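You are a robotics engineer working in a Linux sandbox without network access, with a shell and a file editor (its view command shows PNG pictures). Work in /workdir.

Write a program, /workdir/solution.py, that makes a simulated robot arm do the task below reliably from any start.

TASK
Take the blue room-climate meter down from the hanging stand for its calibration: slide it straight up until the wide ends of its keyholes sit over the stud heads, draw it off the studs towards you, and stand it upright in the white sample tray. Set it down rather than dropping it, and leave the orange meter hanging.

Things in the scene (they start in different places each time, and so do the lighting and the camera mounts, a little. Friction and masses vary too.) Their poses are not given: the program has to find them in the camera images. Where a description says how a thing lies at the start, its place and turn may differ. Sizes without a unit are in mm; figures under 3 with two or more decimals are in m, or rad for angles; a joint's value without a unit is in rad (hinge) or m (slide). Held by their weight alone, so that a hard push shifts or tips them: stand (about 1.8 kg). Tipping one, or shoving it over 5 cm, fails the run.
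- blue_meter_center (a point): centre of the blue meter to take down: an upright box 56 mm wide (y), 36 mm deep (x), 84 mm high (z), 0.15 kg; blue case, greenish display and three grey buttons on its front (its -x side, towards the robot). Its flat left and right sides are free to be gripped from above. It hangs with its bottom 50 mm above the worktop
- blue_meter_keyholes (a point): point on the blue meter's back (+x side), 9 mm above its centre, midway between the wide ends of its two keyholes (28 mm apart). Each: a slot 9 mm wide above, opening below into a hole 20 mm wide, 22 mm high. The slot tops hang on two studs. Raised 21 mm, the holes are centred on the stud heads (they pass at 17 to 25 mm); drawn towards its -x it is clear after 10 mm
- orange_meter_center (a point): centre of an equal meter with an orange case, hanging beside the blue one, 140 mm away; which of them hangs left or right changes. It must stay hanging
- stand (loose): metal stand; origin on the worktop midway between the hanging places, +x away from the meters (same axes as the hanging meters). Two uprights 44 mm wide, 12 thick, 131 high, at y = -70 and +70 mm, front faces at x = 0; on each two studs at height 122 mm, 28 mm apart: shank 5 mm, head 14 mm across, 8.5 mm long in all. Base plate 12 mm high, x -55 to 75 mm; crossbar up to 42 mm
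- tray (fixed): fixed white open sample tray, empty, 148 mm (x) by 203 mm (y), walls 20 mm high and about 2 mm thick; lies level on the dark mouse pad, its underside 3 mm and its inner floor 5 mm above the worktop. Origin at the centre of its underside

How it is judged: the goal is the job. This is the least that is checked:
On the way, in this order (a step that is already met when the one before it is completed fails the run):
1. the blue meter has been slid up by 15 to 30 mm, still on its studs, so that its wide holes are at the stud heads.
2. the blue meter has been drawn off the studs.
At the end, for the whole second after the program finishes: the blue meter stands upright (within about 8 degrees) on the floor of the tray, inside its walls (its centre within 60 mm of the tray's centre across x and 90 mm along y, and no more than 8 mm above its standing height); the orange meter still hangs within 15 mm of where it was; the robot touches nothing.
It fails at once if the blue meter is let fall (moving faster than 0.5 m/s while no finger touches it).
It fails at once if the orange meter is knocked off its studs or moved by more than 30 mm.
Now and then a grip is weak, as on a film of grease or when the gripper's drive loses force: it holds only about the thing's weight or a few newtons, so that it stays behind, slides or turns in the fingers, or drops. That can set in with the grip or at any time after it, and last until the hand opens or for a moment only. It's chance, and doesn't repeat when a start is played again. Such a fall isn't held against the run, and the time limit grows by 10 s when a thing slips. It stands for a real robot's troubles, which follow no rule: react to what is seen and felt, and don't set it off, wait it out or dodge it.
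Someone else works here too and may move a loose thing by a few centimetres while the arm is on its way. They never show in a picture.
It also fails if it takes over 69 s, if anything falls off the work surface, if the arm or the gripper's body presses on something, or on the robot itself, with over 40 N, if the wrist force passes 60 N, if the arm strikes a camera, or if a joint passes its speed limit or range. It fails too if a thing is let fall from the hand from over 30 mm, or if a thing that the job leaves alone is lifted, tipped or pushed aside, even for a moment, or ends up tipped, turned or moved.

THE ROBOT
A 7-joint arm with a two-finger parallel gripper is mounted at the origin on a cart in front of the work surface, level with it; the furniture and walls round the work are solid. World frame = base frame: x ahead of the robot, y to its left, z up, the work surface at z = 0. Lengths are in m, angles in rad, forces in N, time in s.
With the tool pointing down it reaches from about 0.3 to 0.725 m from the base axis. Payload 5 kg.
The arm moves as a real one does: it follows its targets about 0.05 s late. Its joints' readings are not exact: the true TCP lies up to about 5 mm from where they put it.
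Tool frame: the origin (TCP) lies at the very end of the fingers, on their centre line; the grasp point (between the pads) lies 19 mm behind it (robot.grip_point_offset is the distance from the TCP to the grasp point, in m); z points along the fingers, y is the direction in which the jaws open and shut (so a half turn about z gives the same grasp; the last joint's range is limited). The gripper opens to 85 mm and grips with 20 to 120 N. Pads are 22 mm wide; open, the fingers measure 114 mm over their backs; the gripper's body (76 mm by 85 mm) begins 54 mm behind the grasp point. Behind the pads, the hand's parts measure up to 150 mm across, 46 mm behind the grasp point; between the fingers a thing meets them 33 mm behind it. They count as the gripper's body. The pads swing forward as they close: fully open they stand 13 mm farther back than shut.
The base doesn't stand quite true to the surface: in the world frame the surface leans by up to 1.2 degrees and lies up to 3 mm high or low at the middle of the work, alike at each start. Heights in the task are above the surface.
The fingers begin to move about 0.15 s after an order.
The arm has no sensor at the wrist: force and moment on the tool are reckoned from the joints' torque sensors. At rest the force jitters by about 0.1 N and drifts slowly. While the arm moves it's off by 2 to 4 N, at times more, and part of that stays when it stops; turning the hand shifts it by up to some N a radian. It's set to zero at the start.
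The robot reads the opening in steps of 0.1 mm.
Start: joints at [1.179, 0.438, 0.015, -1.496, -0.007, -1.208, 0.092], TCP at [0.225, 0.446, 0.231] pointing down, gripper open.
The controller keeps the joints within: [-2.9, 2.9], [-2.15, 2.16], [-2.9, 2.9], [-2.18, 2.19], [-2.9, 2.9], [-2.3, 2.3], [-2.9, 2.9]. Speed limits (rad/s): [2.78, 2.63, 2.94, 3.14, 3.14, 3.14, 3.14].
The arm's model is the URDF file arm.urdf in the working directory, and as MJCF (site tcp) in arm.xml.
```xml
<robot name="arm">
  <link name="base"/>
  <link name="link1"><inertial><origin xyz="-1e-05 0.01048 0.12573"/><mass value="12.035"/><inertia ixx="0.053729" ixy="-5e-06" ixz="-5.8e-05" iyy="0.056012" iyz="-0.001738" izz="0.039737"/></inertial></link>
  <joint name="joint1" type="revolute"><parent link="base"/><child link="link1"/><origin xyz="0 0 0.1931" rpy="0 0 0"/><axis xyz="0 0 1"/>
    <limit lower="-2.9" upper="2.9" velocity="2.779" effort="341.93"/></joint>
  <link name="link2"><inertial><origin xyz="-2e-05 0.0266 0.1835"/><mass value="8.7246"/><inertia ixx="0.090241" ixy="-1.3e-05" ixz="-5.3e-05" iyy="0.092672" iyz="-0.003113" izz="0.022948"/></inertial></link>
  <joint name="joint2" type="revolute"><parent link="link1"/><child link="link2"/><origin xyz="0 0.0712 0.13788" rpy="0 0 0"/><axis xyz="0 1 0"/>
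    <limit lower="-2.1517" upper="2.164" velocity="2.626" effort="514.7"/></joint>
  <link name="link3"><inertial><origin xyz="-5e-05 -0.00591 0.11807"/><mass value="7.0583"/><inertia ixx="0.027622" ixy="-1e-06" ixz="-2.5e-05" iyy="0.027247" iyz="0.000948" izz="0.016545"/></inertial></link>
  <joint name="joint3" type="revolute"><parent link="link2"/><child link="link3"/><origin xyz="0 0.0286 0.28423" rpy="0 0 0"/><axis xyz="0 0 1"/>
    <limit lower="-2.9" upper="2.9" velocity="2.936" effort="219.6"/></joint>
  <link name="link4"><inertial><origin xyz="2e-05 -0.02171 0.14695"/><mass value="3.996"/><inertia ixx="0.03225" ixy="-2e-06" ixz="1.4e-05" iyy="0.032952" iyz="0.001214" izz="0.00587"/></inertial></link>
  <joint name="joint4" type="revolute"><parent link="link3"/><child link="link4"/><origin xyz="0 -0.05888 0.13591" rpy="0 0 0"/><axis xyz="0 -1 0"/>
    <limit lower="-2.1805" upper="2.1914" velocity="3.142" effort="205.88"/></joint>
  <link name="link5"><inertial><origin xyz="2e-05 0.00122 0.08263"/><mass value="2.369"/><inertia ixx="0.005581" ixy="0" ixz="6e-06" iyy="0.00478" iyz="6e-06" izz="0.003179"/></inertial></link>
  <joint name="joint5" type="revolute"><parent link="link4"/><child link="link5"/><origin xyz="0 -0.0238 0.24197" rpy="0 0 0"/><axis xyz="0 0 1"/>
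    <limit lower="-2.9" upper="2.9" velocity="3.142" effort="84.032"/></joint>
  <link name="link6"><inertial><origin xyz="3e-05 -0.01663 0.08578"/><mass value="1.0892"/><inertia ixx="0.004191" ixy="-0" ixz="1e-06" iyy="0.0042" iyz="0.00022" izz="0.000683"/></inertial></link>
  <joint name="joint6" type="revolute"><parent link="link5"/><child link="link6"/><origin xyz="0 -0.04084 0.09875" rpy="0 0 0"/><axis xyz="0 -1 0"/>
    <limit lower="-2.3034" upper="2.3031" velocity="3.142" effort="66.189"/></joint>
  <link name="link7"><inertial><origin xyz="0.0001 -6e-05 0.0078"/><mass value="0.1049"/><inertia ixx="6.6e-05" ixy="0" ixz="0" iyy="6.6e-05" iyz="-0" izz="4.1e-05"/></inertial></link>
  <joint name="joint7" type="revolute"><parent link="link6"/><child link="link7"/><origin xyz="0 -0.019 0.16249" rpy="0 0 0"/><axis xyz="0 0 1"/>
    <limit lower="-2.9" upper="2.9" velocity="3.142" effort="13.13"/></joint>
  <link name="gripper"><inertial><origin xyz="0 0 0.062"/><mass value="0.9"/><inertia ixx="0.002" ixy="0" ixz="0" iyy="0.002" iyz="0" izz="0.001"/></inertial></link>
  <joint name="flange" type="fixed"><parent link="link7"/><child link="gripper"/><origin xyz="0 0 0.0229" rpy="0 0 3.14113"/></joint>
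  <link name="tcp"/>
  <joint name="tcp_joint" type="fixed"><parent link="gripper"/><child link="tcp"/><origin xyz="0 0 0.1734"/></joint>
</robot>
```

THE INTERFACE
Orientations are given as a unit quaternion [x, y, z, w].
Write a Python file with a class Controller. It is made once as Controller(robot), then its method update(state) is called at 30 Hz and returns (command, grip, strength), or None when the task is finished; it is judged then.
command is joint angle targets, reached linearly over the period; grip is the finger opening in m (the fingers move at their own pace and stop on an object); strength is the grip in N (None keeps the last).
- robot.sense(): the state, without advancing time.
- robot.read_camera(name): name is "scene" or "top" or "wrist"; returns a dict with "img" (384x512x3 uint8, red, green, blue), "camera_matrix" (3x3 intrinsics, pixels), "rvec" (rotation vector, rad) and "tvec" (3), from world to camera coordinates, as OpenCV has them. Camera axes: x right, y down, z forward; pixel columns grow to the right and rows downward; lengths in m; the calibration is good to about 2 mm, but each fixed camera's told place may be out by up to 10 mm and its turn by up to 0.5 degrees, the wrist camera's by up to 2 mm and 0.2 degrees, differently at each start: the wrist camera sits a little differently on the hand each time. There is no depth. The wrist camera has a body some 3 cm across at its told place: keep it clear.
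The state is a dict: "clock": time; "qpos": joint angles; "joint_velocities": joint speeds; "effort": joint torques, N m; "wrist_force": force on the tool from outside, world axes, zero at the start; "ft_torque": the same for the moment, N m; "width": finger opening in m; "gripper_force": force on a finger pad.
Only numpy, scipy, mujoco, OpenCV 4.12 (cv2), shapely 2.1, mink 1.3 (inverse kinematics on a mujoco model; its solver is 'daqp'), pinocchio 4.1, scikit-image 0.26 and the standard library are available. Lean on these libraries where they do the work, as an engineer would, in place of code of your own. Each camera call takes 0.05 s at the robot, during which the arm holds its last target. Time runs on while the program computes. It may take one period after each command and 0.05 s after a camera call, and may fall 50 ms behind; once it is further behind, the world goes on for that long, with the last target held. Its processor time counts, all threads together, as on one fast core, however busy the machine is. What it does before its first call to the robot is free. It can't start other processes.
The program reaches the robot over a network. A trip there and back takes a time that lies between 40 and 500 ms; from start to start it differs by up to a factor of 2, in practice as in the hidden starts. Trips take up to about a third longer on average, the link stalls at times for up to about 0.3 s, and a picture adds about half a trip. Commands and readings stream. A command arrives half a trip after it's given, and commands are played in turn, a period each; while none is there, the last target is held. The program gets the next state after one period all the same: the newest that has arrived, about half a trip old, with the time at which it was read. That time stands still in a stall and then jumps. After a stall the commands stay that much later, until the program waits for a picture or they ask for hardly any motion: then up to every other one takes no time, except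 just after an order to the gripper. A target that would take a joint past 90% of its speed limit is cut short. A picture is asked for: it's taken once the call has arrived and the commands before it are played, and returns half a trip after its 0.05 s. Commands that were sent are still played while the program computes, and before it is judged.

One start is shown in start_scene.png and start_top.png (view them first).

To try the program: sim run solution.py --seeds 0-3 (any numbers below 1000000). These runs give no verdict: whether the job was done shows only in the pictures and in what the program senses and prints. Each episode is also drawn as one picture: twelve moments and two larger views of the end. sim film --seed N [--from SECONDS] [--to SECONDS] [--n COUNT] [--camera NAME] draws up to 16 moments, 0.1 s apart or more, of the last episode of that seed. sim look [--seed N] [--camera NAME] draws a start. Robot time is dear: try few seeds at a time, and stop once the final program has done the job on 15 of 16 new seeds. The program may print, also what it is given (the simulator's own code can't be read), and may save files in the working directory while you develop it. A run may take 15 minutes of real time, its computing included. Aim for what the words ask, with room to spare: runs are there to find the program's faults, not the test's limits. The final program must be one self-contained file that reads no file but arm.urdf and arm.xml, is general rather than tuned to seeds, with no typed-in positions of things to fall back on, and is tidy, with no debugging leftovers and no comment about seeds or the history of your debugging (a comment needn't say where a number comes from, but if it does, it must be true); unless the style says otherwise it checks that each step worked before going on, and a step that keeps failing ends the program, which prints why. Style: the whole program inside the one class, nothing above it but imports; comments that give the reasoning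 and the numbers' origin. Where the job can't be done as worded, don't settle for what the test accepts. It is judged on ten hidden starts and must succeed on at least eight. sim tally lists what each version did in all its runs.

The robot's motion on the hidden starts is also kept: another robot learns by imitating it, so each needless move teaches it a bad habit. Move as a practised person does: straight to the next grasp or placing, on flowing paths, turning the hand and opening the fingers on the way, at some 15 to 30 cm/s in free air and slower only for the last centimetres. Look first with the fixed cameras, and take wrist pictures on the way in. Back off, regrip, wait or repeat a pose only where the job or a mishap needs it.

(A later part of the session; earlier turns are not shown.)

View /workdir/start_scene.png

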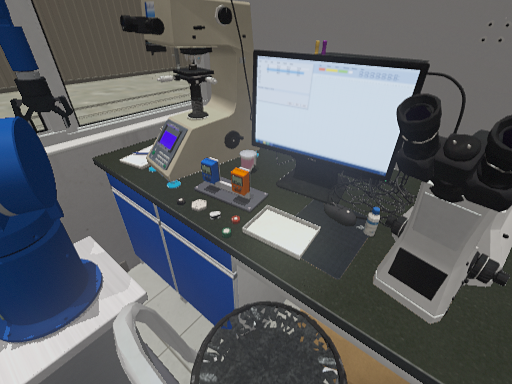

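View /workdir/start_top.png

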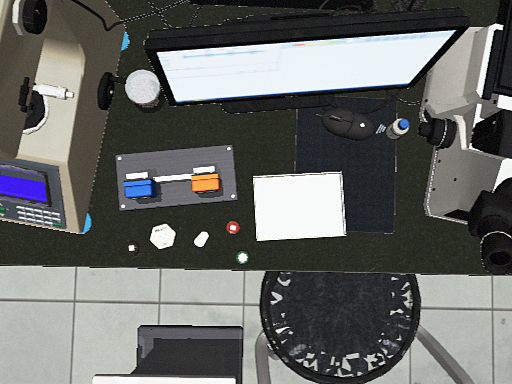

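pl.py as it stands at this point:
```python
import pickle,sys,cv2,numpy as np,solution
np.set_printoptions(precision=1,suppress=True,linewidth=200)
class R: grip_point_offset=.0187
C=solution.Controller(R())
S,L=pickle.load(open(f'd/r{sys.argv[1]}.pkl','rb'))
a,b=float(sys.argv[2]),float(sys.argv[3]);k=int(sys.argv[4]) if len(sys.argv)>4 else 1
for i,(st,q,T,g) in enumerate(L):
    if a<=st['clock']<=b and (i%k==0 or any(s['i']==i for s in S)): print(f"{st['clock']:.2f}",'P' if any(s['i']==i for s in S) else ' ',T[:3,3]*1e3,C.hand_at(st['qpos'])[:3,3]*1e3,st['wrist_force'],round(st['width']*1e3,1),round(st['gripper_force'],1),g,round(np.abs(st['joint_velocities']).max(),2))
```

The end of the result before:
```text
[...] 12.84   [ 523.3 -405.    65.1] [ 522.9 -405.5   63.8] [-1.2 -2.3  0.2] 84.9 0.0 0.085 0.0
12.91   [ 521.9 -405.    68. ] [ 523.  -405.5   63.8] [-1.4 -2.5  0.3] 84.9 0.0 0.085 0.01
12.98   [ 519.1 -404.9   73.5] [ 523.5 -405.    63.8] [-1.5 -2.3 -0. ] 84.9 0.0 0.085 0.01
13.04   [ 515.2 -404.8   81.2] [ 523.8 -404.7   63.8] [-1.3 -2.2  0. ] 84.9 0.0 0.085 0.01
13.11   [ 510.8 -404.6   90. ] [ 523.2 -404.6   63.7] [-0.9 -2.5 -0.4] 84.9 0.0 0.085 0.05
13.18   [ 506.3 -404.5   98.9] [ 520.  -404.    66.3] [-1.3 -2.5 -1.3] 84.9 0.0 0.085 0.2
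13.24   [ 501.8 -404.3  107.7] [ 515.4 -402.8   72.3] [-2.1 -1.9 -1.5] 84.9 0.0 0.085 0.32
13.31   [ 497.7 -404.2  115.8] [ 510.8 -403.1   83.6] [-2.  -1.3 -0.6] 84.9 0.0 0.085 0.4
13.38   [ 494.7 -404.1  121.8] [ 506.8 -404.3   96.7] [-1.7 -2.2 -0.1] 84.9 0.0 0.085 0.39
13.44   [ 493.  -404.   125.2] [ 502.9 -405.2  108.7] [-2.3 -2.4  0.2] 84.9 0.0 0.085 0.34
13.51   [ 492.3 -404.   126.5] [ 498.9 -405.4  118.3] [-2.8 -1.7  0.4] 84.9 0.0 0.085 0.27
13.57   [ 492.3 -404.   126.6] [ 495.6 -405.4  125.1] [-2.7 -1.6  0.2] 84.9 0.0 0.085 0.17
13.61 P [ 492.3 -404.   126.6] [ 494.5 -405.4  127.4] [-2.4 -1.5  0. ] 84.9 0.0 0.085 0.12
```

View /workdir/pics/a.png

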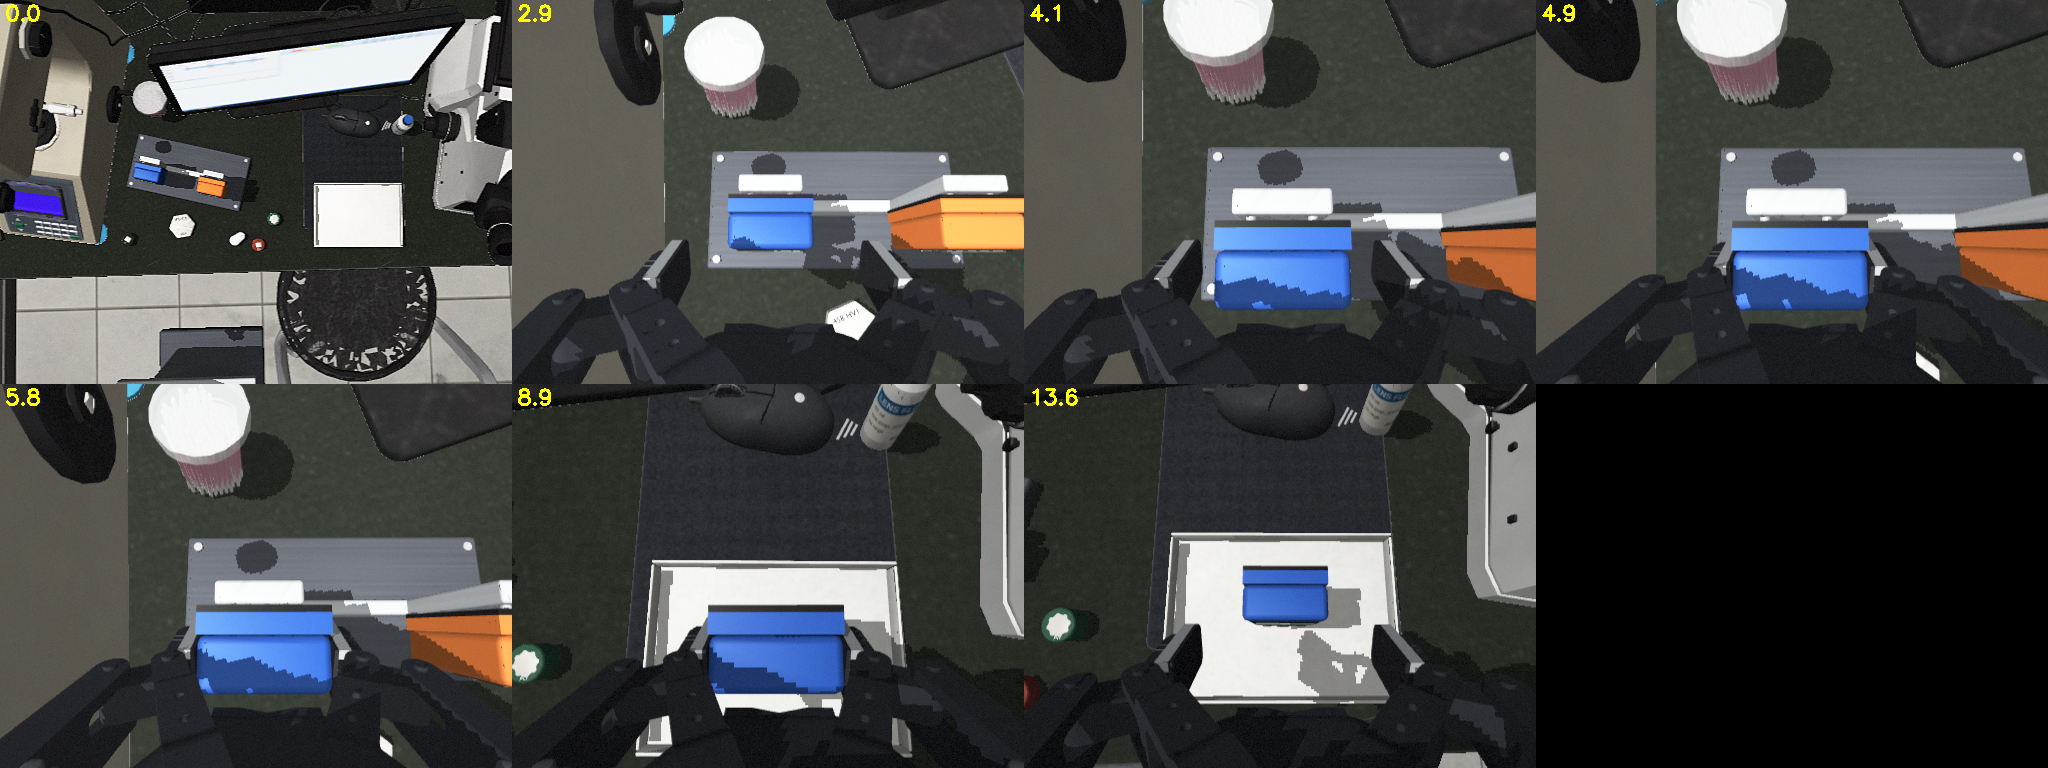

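```bash
cd /workdir; cat > pj.py <<'E'
import pickle,sys,numpy as np
np.set_printoptions(precision=2,suppress=True,linewidth=200)
S,L=pickle.load(open('d/r1799221613_129.pkl','rb'))
for i,(st,q,T,g) in enumerate(L):
    if st['clock']<9 and i%8==0: print(round(st['clock'],2),q)
q0=[l[1] for l in L if l[0]['clock']>9.2][0]
for i,(st,q,T,g) in enumerate(L):
    if 9.2<st['clock']<12.5 and i%2==0: print(round(st['clock'],2),(q-q0)[[1,3,5]]*1e3,(st['qpos']-q0)[[1,3,5]]*1e3,st['effort'][[1,3]])
E
python pj.py; python pl.py 1799221613_887 4.5 12.5 2
```

```text
0.0 [ 1.19  0.44  0.   -1.49  0.   -1.21  0.09]
0.42 [ 1.16  0.41 -0.   -1.54 -0.   -1.19  0.06]
0.69 [ 1.07  0.32 -0.   -1.7  -0.02 -1.1   0.05]
0.96 [ 0.97  0.21 -0.   -1.87 -0.07 -0.99  0.12]
1.23 [ 0.85  0.12 -0.   -2.04 -0.14 -0.85  0.26]
1.49 [ 0.75  0.06 -0.04 -2.16 -0.23 -0.72  0.43]
1.77 [ 0.82  0.13 -0.29 -2.16 -0.28 -0.58  0.57]
2.02 [ 0.55  0.19 -0.13 -2.16 -0.45 -0.47  0.82]
2.3 [ 0.36  0.29 -0.   -2.09 -0.64 -0.43  1.09]
2.56 [ 0.32  0.43 -0.   -1.97 -0.71 -0.4   1.17]
2.83 [ 0.3   0.47 -0.   -1.95 -0.74 -0.38  1.2 ]
3.33 [ 0.3   0.49 -0.   -1.97 -0.79 -0.35  1.25]
3.6 [ 0.27  0.58 -0.   -1.94 -0.84 -0.31  1.29]
3.87 [ 0.25  0.62 -0.   -1.93 -0.91 -0.28  1.35]
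4.35 [ 0.25  0.63 -0.   -1.93 -0.93 -0.27  1.36]
4.62 [ 0.25  0.63 -0.   -1.93 -0.93 -0.27  1.36]
4.89 [ 0.25  0.63  0.   -1.93 -0.93 -0.27  1.36]
5.39 [ 0.26  0.61  0.   -1.92 -0.85 -0.29  1.28]
5.66 [ 0.26  0.59  0.   -1.9  -0.77 -0.32  1.21]
6.14 [ 0.26  0.59 -0.   -1.91 -0.79 -0.32  1.23]
6.41 [ 0.27  0.57 -0.   -1.95 -0.84 -0.31  1.29]
6.67 [ 0.29  0.52 -0.   -2.07 -1.02 -0.27  1.49]
6.94 [ 0.26  0.48 -0.07 -2.16 -1.15 -0.18  1.55]
7.22 [ 0.23  0.49 -0.19 -2.16 -0.66 -0.07  0.94]
7.47 [-0.09  0.43 -0.01 -2.16 -0.3  -0.09  0.37]
7.74 [-0.31  0.46  0.   -1.99  0.34 -0.25 -0.49]
8.02 [-0.49  0.52  0.   -1.84  0.49 -0.39 -0.83]
8.28 [-0.63  0.61  0.   -1.68  0.52 -0.52 -1.  ]
8.55 [-0.73  0.7   0.   -1.51  0.52 -0.62 -1.07]
8.82 [-0.76  0.75  0.   -1.45  0.52 -0.64 -1.1 ]
9.25 [ 1.09 -0.26  1.15] [-3.48 -3.18  0.72] [-41.46  31.89]
9.31 [ 6.04 -1.37  6.3 ] [-3.48 -3.06 -0.2 ] [-36.32  32.62]
9.38 [14.64 -3.1  15.04] [-3.48 -1.8  -0.19] [-22.41  29.66]
9.44 [25.15 -4.9  25.39] [-2.65 -1.   -0.18] [-9.22 27.56]
9.52 [35.39 -6.32 35.13] [ 1.99 -0.93 -0.18] [ 6.78 22.89]
9.58 [43.18 -7.2  42.32] [10.85 -0.94  8.07] [ 2.01 16.21]
9.64 [46.95 -7.56 45.74] [21.61 -0.94 19.71] [-15.09   9.43]
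9.71 [47.84 -7.63 46.54] [34.97 -0.96 30.71] [-42.5    2.39]
9.78 [47.86 -7.63 46.55] [46.22 -1.9  39.07] [-68.91   2.98]
9.85 [47.86 -7.63 46.55] [52.89 -4.42 43.6 ] [-78.8    6.75]
9.92 [47.86 -7.63 46.55] [53.46 -5.87 44.88] [-80.09   6.56]
9.97 [47.86 -7.63 46.55] [53.46 -6.15 45.37] [-91.4   4.9]
10.04 [47.92 -7.64 46.61] [53.47 -6.21 45.71] [-102.57    4.23]
10.11 [48.27 -7.67 46.92] [53.47 -6.48 45.93] [-113.73    4.37]
10.18 [48.93 -7.73 47.52] [53.45 -6.92 46.08] [-123.7     4.85]
10.24 [49.71 -7.79 48.21] [52.8  -7.21 46.21] [-119.98    5.13]
10.32 [50.49 -7.86 48.91] [51.38 -7.38 46.72] [-112.07    4.81]
10.38 [51.27 -7.92 49.61] [50.48 -7.43 47.43] [-108.2     4.68]
10.44 [52.06 -7.98 50.3 ] [50.3  -7.5  48.07] [-107.74    4.55]
10.52 [52.84 -8.04 50.99] [50.29 -7.71 48.87] [-101.73    4.86]
10.57 [53.62 -8.1  51.68] [50.3  -7.85 49.51] [-95.65   4.94]
10.64 [54.41 -8.15 52.37] [50.3  -7.95 50.22] [-87.33   4.84]
10.71 [55.19 -8.21 53.06] [50.3  -8.   50.93] [-77.26   4.84]
10.78 [55.98 -8.26 53.75] [50.3  -8.07 51.73] [-64.3    4.83]
10.84 [56.76 -8.31 54.44] [50.3  -8.12 52.34] [-52.89   4.78]
10.91 [57.55 -8.36 55.12] [50.3  -8.19 53.03] [-38.45   4.82]
10.98 [58.34 -8.41 55.81] [50.37 -8.24 53.82] [-24.23   4.73]
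11.05 [59.12 -8.46 56.49] [51.52 -8.25 54.54] [-25.74   4.36]
11.11 [59.91 -8.5  57.17] [53.39 -8.25 55.12] [-30.76   3.95]
11.18 [60.7  -8.54 57.86] [55.82 -8.25 55.78] [-36.23   3.76]
11.24 [61.49 -8.58 58.54] [57.96 -8.25 56.46] [-38.73   3.39]
11.31 [62.28 -8.62 59.22] [59.52 -8.25 57.15] [-38.47   2.91]
11.38 [63.08 -8.66 59.89] [60.57 -8.25 57.84] [-36.79   2.57]
11.44 [63.87 -8.7  60.57] [61.35 -8.25 58.53] [-35.18   2.23]
11.51 [64.66 -8.73 61.25] [62.05 -8.25 59.21] [-34.26   1.79]
11.58 [65.45 -8.77 61.92] [62.9  -8.24 59.98] [-34.15   1.43]
11.64 [66.25 -8.8  62.59] [63.62 -8.35 60.59] [-34.35   2.38]
11.72 [67.04 -8.83 63.27] [64.6  -9.22 61.31] [-34.63   4.98]
11.78 [67.84 -8.86 63.94] [65.36 -9.54 61.85] [-34.83   4.87]
11.85 [68.64 -8.88 64.61] [66.33 -9.54 62.69] [-34.98   5.38]
11.91 [69.43 -8.91 65.28] [67.04 -9.53 63.27] [-34.82   5.77]
11.98 [70.23 -8.93 65.94] [67.93 -9.53 64.02] [-34.6    6.18]
12.04 [71.03 -8.96 66.61] [68.62 -9.53 64.6 ] [-34.55   6.51]
12.11 [71.83 -8.98 67.28] [69.41 -9.53 65.27] [-34.7    6.91]
12.18 [72.23 -8.99 67.61] [70.17 -9.48 65.95] [-34.53   7.52]
12.25 [72.23 -8.99 67.61] [70.56 -9.38 66.54] [-26.89   7.54]
12.31 [72.23 -8.99 67.61] [70.63 -9.39 66.72] [-22.06   7.43]
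12.38 [72.23 -8.99 67.61] [70.7  -9.38 66.82] [-24.07   7.46]
12.44 [72.23 -8.99 67.61] [70.7  -9.38 66.83] [-24.51   7.44]
4.53   [ 564.8 -148.6  109.4] [ 562.  -146.   111.4] [ 5.2 -7.2  1.4] 84.9 0.0 0.085 0.09
4.59 P [ 564.8 -148.6  109.3] [ 563.4 -146.8  110.8] [ 5.4 -7.2  1.5] 84.9 0.0 0.0 0.07
4.88   [ 564.8 -148.6  109.3] [ 564.8 -148.2  109.6] [ 4.9 -7.   1.7] 84.9 0.0 0.0 0.0
4.96   [ 564.8 -148.6  109.3] [ 564.9 -148.3  109.6] [ 4.9 -7.   1.6] 84.9 0.0 0.0 0.0
5.03   [ 564.8 -148.6  109.3] [ 564.9 -148.3  109.7] [ 4.8 -7.   1.5] 84.9 0.0 0.0 0.0
5.09   [ 564.8 -148.6  109.3] [ 564.9 -148.3  109.7] [ 5.1 -7.1  1.4] 84.5 0.0 0.0 0.0
5.15   [ 564.8 -148.6  109.3] [ 565.  -148.4  109.7] [ 4.8 -7.1  1.5] 77.2 0.0 0.0 0.0
5.22   [ 564.8 -148.6  109.3] [ 565.  -148.4  109.7] [ 4.9 -7.   1.6] 66.9 0.0 0.0 0.0
5.28   [ 564.8 -148.6  109.3] [ 565.  -148.4  109.7] [ 4.3 -5.7  4. ] 58.6 1.5 0.0 0.04
5.35   [ 564.8 -148.6  109.3] [ 565.  -148.5  109.8] [ 2.6 -5.5  5.1] 55.5 55.2 0.0 0.01
5.42 P [ 564.8 -148.6  109.4] [ 565.  -148.5  109.8] [ 2.5 -5.8  5. ] 55.5 55.1 0.0 0.0
5.71   [ 564.8 -148.6  110.4] [ 565.  -148.5  109.7] [ 2.3 -5.8  6. ] 55.5 55.1 0.0 0.0
5.78   [ 564.8 -148.6  112.7] [ 565.  -148.5  109.5] [ 2.3 -5.9 13.1] 55.5 55.8 0.0 0.01
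5.85   [ 564.8 -148.6  115.9] [ 565.  -148.5  109.5] [-1.8 -5.  11.8] 55.5 56.1 0.0 0.0
5.91   [ 564.8 -148.6  119.2] [ 565.2 -148.6  109.6] [-0.1 -6.2  7.8] 55.5 55.9 0.0 0.01
5.97   [ 564.8 -148.6  122.6] [ 565.7 -148.6  109.9] [ 2.3 -6.8  1.5] 55.5 55.2 0.0 0.03
6.04   [ 564.8 -148.6  125.9] [ 565.  -148.7  110.5] [ 5.2 -7.  -0.9] 55.5 54.8 0.0 0.17
6.11   [ 564.8 -148.6  128.6] [ 564.6 -148.9  113.3] [ 5.8 -6.8 -1.4] 55.5 54.4 0.0 0.16
6.17   [ 564.8 -148.6  130.1] [ 564.6 -149.1  118. ] [ 5.5 -6.8 -0.8] 55.5 54.5 0.0 0.15
6.24   [ 564.8 -148.6  130.3] [ 565.  -149.   123.3] [ 5.5 -7.  -1. ] 55.5 54.4 0.0 0.14
6.28 P [ 564.7 -148.5  130.3] [ 565.2 -149.   125.9] [ 5.8 -6.9 -0.7] 55.5 54.4 0.0 0.13
6.54   [ 564.4 -148.5  130.3] [ 565.4 -148.7  131.7] [ 3.5 -6.6 -0.4] 55.5 54.6 0.0 0.01
6.61   [ 563.2 -148.1  130.3] [ 565.4 -148.7  131.7] [ 3.8 -6.6 -0.6] 55.5 54.6 0.0 0.0
6.68   [ 561.1 -147.5  130.3] [ 565.4 -148.7  131.6] [ 4.  -6.8 -0.5] 55.5 54.6 0.0 0.0
6.74   [ 558.9 -146.8  130.3] [ 565.4 -148.7  131.6] [ 3.9 -6.6 -0.4] 55.5 54.6 0.0 0.0
6.82   [ 556.7 -146.2  130.3] [ 565.3 -148.6  131.6] [ 5.6 -6.6  0. ] 55.5 54.6 0.0 0.02
6.88   [ 554.4 -145.5  130.3] [ 563.4 -148.3  130.7] [ 6.7 -6.6 -0.1] 55.5 54.6 0.0 0.11
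6.95   [ 551.2 -144.5  130.3] [ 558.6 -147.5  129.1] [ 5.5 -6.7  0.3] 55.5 54.6 0.0 0.18
7.01   [ 546.  -143.   130.3] [ 555.7 -146.9  128.7] [ 5.6 -6.9 -0.3] 55.5 54.6 0.0 0.16
7.08   [ 538.9 -140.9  130.3] [ 552.8 -146.3  129.2] [ 5.8 -6.9 -0.3] 55.5 54.6 0.0 0.14
7.14   [ 531.9 -139.2  130.3] [ 550.8 -146.   129.9] [ 6.1 -6.6  0.4] 55.5 54.6 0.0 0.19
7.22   [ 526.1 -140.5  130.3] [ 545.9 -145.1  130.1] [ 6.7 -6.7  0.1] 55.5 54.6 0.0 0.33
7.28   [ 521.4 -145.7  130.3] [ 539.4 -143.1  129.6] [ 6.8 -6.7 -0.5] 55.5 54.6 0.0 0.4
7.35   [ 517.6 -154.6  130.3] [ 530.1 -140.4  129.4] [ 5.7 -6.6 -0.4] 55.5 54.6 0.0 0.35
7.42   [ 515.  -167.1  130.3] [ 524.2 -139.7  130.3] [ 5.2 -6.8 -0.6] 55.5 54.6 0.0 0.38
7.48   [ 513.7 -182.8  130.3] [ 520.9 -142.1  131.5] [ 6.6 -5.8 -0.4] 55.5 54.6 0.0 0.59
7.54   [ 513.5 -200.2  130.3] [ 518.2 -148.1  131.8] [ 7.1 -4.7  0.5] 55.5 54.6 0.0 0.88
7.61   [ 514.1 -218.2  130.3] [ 514.7 -159.4  131.4] [ 5.1 -4.5 -1.2] 55.5 54.6 0.0 1.19
7.68   [ 515.2 -236.1  130.3] [ 513.8 -177.4  133.9] [ 5.5 -5.  -0. ] 55.5 54.6 0.0 1.45
7.74   [ 516.7 -254.1  130.3] [ 514.4 -193.9  135.8] [ 5.8 -4.9 -0.1] 55.5 54.6 0.0 1.53
7.82   [ 518.4 -272.   130.3] [ 515.9 -216.3  137.1] [ 6.1 -6.3  0.5] 55.5 54.6 0.0 1.5
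7.88   [ 520.3 -289.9  130.1] [ 516.8 -233.2  136.9] [ 6.1 -5.8  0.6] 55.5 54.6 0.0 1.43
7.94   [ 522.3 -307.8  129.8] [ 517.7 -251.8  136.4] [ 5.5 -5.8 -0.4] 55.5 54.6 0.0 1.34
8.01   [ 524.4 -325.7  129.4] [ 519.1 -270.   136. ] [ 5.1 -5.4  0.5] 55.5 54.6 0.0 1.24
8.08   [ 526.5 -343.5  128.6] [ 521.1 -290.3  135.8] [ 5.9 -4.4  0.2] 55.5 54.6 0.0 1.12
8.15   [ 528.8 -361.3  127.5] [ 523.2 -308.3  135.7] [ 5.4 -4.6  0.4] 55.5 54.6 0.0 1.01
8.22   [ 531.  -378.8  125.9] [ 525.4 -326.3  135.4] [ 4.8 -4.8  0.7] 55.5 54.5 0.0 0.89
8.28   [ 533.1 -394.9  123.7] [ 527.3 -342.1  134.8] [ 4.7 -4.7  0.9] 55.5 54.5 0.0 0.85
8.35   [ 534.9 -408.2  120.9] [ 529.9 -362.3  133.7] [ 4.7 -5.2  1.1] 55.5 54.5 0.0 0.88
8.41   [ 536.3 -418.2  117.6] [ 532.  -377.9  132.5] [ 4.3 -4.5  0.7] 55.5 54.5 0.0 0.87
8.48   [ 537.2 -424.6  113.7] [ 534.6 -397.   129.9] [ 5.6 -5.2  0.7] 55.5 54.5 0.0 0.78
8.55   [ 537.5 -427.1  110.2] [ 536.4 -411.2  126.5] [ 5.2 -4.5  0.5] 55.5 54.5 0.0 0.62
8.61   [ 537.5 -427.4  108.5] [ 537.5 -420.6  122.8] [ 5.1 -5.5  0.1] 55.5 54.5 0.0 0.44
8.68   [ 537.6 -427.4  108.1] [ 538.2 -427.3  118.1] [ 5.  -5.7  0.3] 55.5 54.5 0.0 0.22
8.71 P [ 537.6 -427.4  108. ] [ 538.3 -428.8  115.6] [ 5.  -5.5  0.4] 55.5 54.5 0.0 0.17
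8.98   [ 537.6 -427.4  107.7] [ 537.5 -427.3  109.6] [ 4.7 -4.5  0.5] 55.5 54.5 0.0 0.02
9.04   [ 537.6 -427.4  105.8] [ 537.5 -427.1  109.6] [ 4.9 -4.6  0.4] 55.5 54.5 0.0 0.01
9.11   [ 537.6 -427.4  101.4] [ 537.5 -427.   109.5] [ 4.7 -4.8  0.3] 55.5 54.5 0.0 0.0
9.18   [ 537.6 -427.4   95.3] [ 537.4 -427.   109.3] [ 4.8 -4.7  0.8] 55.5 54.5 0.0 0.02
9.24   [ 537.6 -427.4   88.7] [ 536.9 -426.8  107.9] [ 4.7 -4.9  1.2] 55.5 54.5 0.0 0.05
9.31   [ 537.6 -427.4   83. ] [ 536.7 -426.6  104.3] [ 4.2 -4.2  1.3] 55.5 54.6 0.0 0.16
9.38   [ 537.6 -427.4   79.5] [ 538.8 -428.6   98. ] [ 5.9 -4.5  0.7] 55.5 54.6 0.0 0.22
9.44   [ 537.6 -427.4   78.3] [ 539.2 -429.    91.4] [ 4.8 -4.7  0.7] 55.5 54.6 0.0 0.18
9.45   [ 537.6 -427.4   78.1] [ 539.2 -428.9   90.3] [ 5.1 -4.9  0.4] 55.5 54.6 0.0 0.18
9.57   [ 537.6 -427.4   78.1] [ 536.7 -426.7   77.1] [ 4.8 -4.7 -1.2] 55.5 54.6 0.0 0.07
9.65   [ 537.6 -427.4   78.1] [ 536.2 -426.4   75.7] [ 4.6 -5.1  0.4] 55.5 54.6 0.0 0.04
9.71   [ 537.6 -427.4   78.1] [ 536.7 -426.9   75.8] [ 5.1 -5.4  0.2] 55.5 54.6 0.0 0.02
9.78   [ 537.6 -427.4   78.1] [ 536.8 -427.    75.8] [ 4.9 -5.4  0.1] 55.5 54.6 0.0 0.0
9.85   [ 537.6 -427.4   78. ] [ 536.8 -427.    75.8] [ 5.1 -5.2  0.4] 55.5 54.6 0.0 0.0
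9.92   [ 537.6 -427.4   77.7] [ 536.9 -427.1   75.8] [ 4.9 -5.3  0.3] 55.5 54.6 0.0 0.0
9.97   [ 537.6 -427.4   77.2] [ 536.9 -427.1   75.8] [ 4.8 -5.4  0.3] 55.5 54.6 0.0 0.0
10.04   [ 537.6 -427.4   76.8] [ 536.9 -427.2   75.8] [ 4.7 -5.3  0.4] 55.5 54.6 0.0 0.0
10.12   [ 537.6 -427.4   76.3] [ 537.  -427.3   75.8] [ 5.2 -5.4  0.6] 55.5 54.6 0.0 0.01
10.18   [ 537.6 -427.4   75.8] [ 536.8 -427.2   75.6] [ 5.2 -5.1  0.2] 55.5 54.6 0.0 0.02
10.24   [ 537.6 -427.4   75.4] [ 536.5 -427.4   75.3] [ 5.1 -5.3  0.4] 55.5 54.6 0.0 0.01
10.31   [ 537.6 -427.4   74.9] [ 536.5 -427.7   75.3] [ 5.1 -5.4  0.2] 55.5 54.6 0.0 0.02
10.38   [ 537.6 -427.4   74.4] [ 536.6 -428.    75.4] [ 4.8 -5.4  0.4] 55.5 54.6 0.0 0.01
10.44   [ 537.6 -427.4   74. ] [ 536.8 -428.2   75.4] [ 5.  -5.1  0.5] 55.5 54.6 0.0 0.01
10.51   [ 537.6 -427.4   73.5] [ 536.9 -428.4   75.5] [ 5.  -5.   0.3] 55.5 54.6 0.0 0.01
10.58   [ 537.6 -427.4   73. ] [ 537.1 -428.7   75.5] [ 5.  -5.1  0.2] 55.5 54.6 0.0 0.01
10.64   [ 537.6 -427.4   72.6] [ 537.3 -428.8   75.6] [ 4.9 -5.3  0.3] 55.5 54.6 0.0 0.02
10.72   [ 537.6 -427.4   72.1] [ 537.3 -428.6   75.3] [ 5.1 -5.1  0.7] 55.5 54.6 0.0 0.01
10.78   [ 537.6 -427.4   71.6] [ 537.2 -428.5   75.1] [ 4.9 -5.2  0.5] 55.5 54.6 0.0 0.01
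10.84   [ 537.6 -427.4   71.2] [ 537.3 -428.7   75.1] [ 5.  -5.   0.6] 55.5 54.6 0.0 0.01
10.92   [ 537.6 -427.4   70.7] [ 537.5 -428.9   75.2] [ 5.  -4.9  0.6] 55.5 54.6 0.0 0.01
10.97   [ 537.6 -427.4   70.2] [ 537.6 -429.1   75.2] [ 5.  -5.1  0.5] 55.5 54.6 0.0 0.01
11.05   [ 537.6 -427.4   69.8] [ 537.9 -429.1   75. ] [ 5.1 -4.8  0.5] 55.5 54.6 0.0 0.02
11.11   [ 537.6 -427.4   69.3] [ 537.9 -429.    74.1] [ 4.7 -5.1  0.3] 55.5 54.6 0.0 0.03
11.18   [ 537.6 -427.4   68.8] [ 537.6 -428.9   72.7] [ 4.6 -5.2  0.1] 55.5 54.6 0.0 0.03
11.24   [ 537.6 -427.4   68.4] [ 537.3 -428.7   71.3] [ 4.6 -5.2 -0.2] 55.5 54.6 0.0 0.03
11.32   [ 537.6 -427.4   67.9] [ 536.9 -428.4   69.9] [ 4.4 -5.3 -0.2] 55.5 54.6 0.0 0.03
11.38   [ 537.6 -427.4   67.4] [ 536.6 -428.1   69. ] [ 4.  -5.4 -0.1] 55.5 54.6 0.0 0.02
11.45   [ 537.6 -427.4   67. ] [ 537.2 -427.4   68.3] [ 4.3 -4.9 -0.2] 55.5 54.6 0.0 0.02
11.52   [ 537.6 -427.4   66.5] [ 537.6 -427.2   67.9] [ 4.4 -5.  -0.1] 55.5 54.6 0.0 0.02
11.57   [ 537.6 -427.4   66. ] [ 537.7 -427.2   67.6] [ 4.4 -5.  -0.1] 55.5 54.6 0.0 0.01
11.65   [ 537.6 -427.4   65.6] [ 537.7 -427.4   67.2] [ 4.3 -4.8  0.1] 55.5 54.6 0.0 0.01
11.71   [ 537.6 -427.4   65.1] [ 537.8 -427.4   66.8] [ 4.5 -4.9  0.1] 55.5 54.6 0.0 0.03
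11.78   [ 537.6 -427.4   64.6] [ 537.8 -427.5   66.3] [ 4.6 -5.   0.1] 55.5 54.6 0.0 0.02
11.84   [ 537.6 -427.4   64.6] [ 538.  -427.4   66. ] [ 3.  -4.2 12.7] 55.5 56.0 0.085 0.01
11.92   [ 537.6 -427.4   64.6] [ 538.1 -427.4   65.9] [ 1.5 -2.8 19.4] 55.5 56.8 0.085 0.0
11.97   [ 537.6 -427.4   64.6] [ 538.2 -427.4   65.9] [ 0.6 -2.2 19.4] 55.5 56.8 0.085 0.0
12.05   [ 537.6 -427.4   64.6] [ 538.2 -427.4   65.9] [ 0.1 -2.  19.4] 55.5 56.8 0.085 0.0
12.12   [ 537.6 -427.4   64.6] [ 538.2 -427.5   65.8] [ 5.1 -4.3  1.6] 56.9 0.0 0.085 0.04
12.18   [ 537.6 -427.4   64.6] [ 538.2 -427.6   65.4] [ 4.8 -4.6  1. ] 66.1 0.0 0.085 0.01
12.24   [ 537.6 -427.4   64.6] [ 537.9 -427.3   64.8] [ 4.8 -4.7  1.3] 74.1 0.0 0.085 0.01
12.32   [ 537.6 -427.4   64.6] [ 537.8 -427.2   64.4] [ 4.6 -4.5  1.4] 83.8 0.0 0.085 0.01
12.38   [ 537.6 -427.4   64.6] [ 537.7 -427.2   64.3] [ 4.6 -4.4  1.6] 84.9 0.0 0.085 0.0
12.45   [ 537.4 -427.5   65. ] [ 537.7 -427.2   64.3] [ 4.6 -4.6  1.6] 84.9 0.0 0.085 0.0
```

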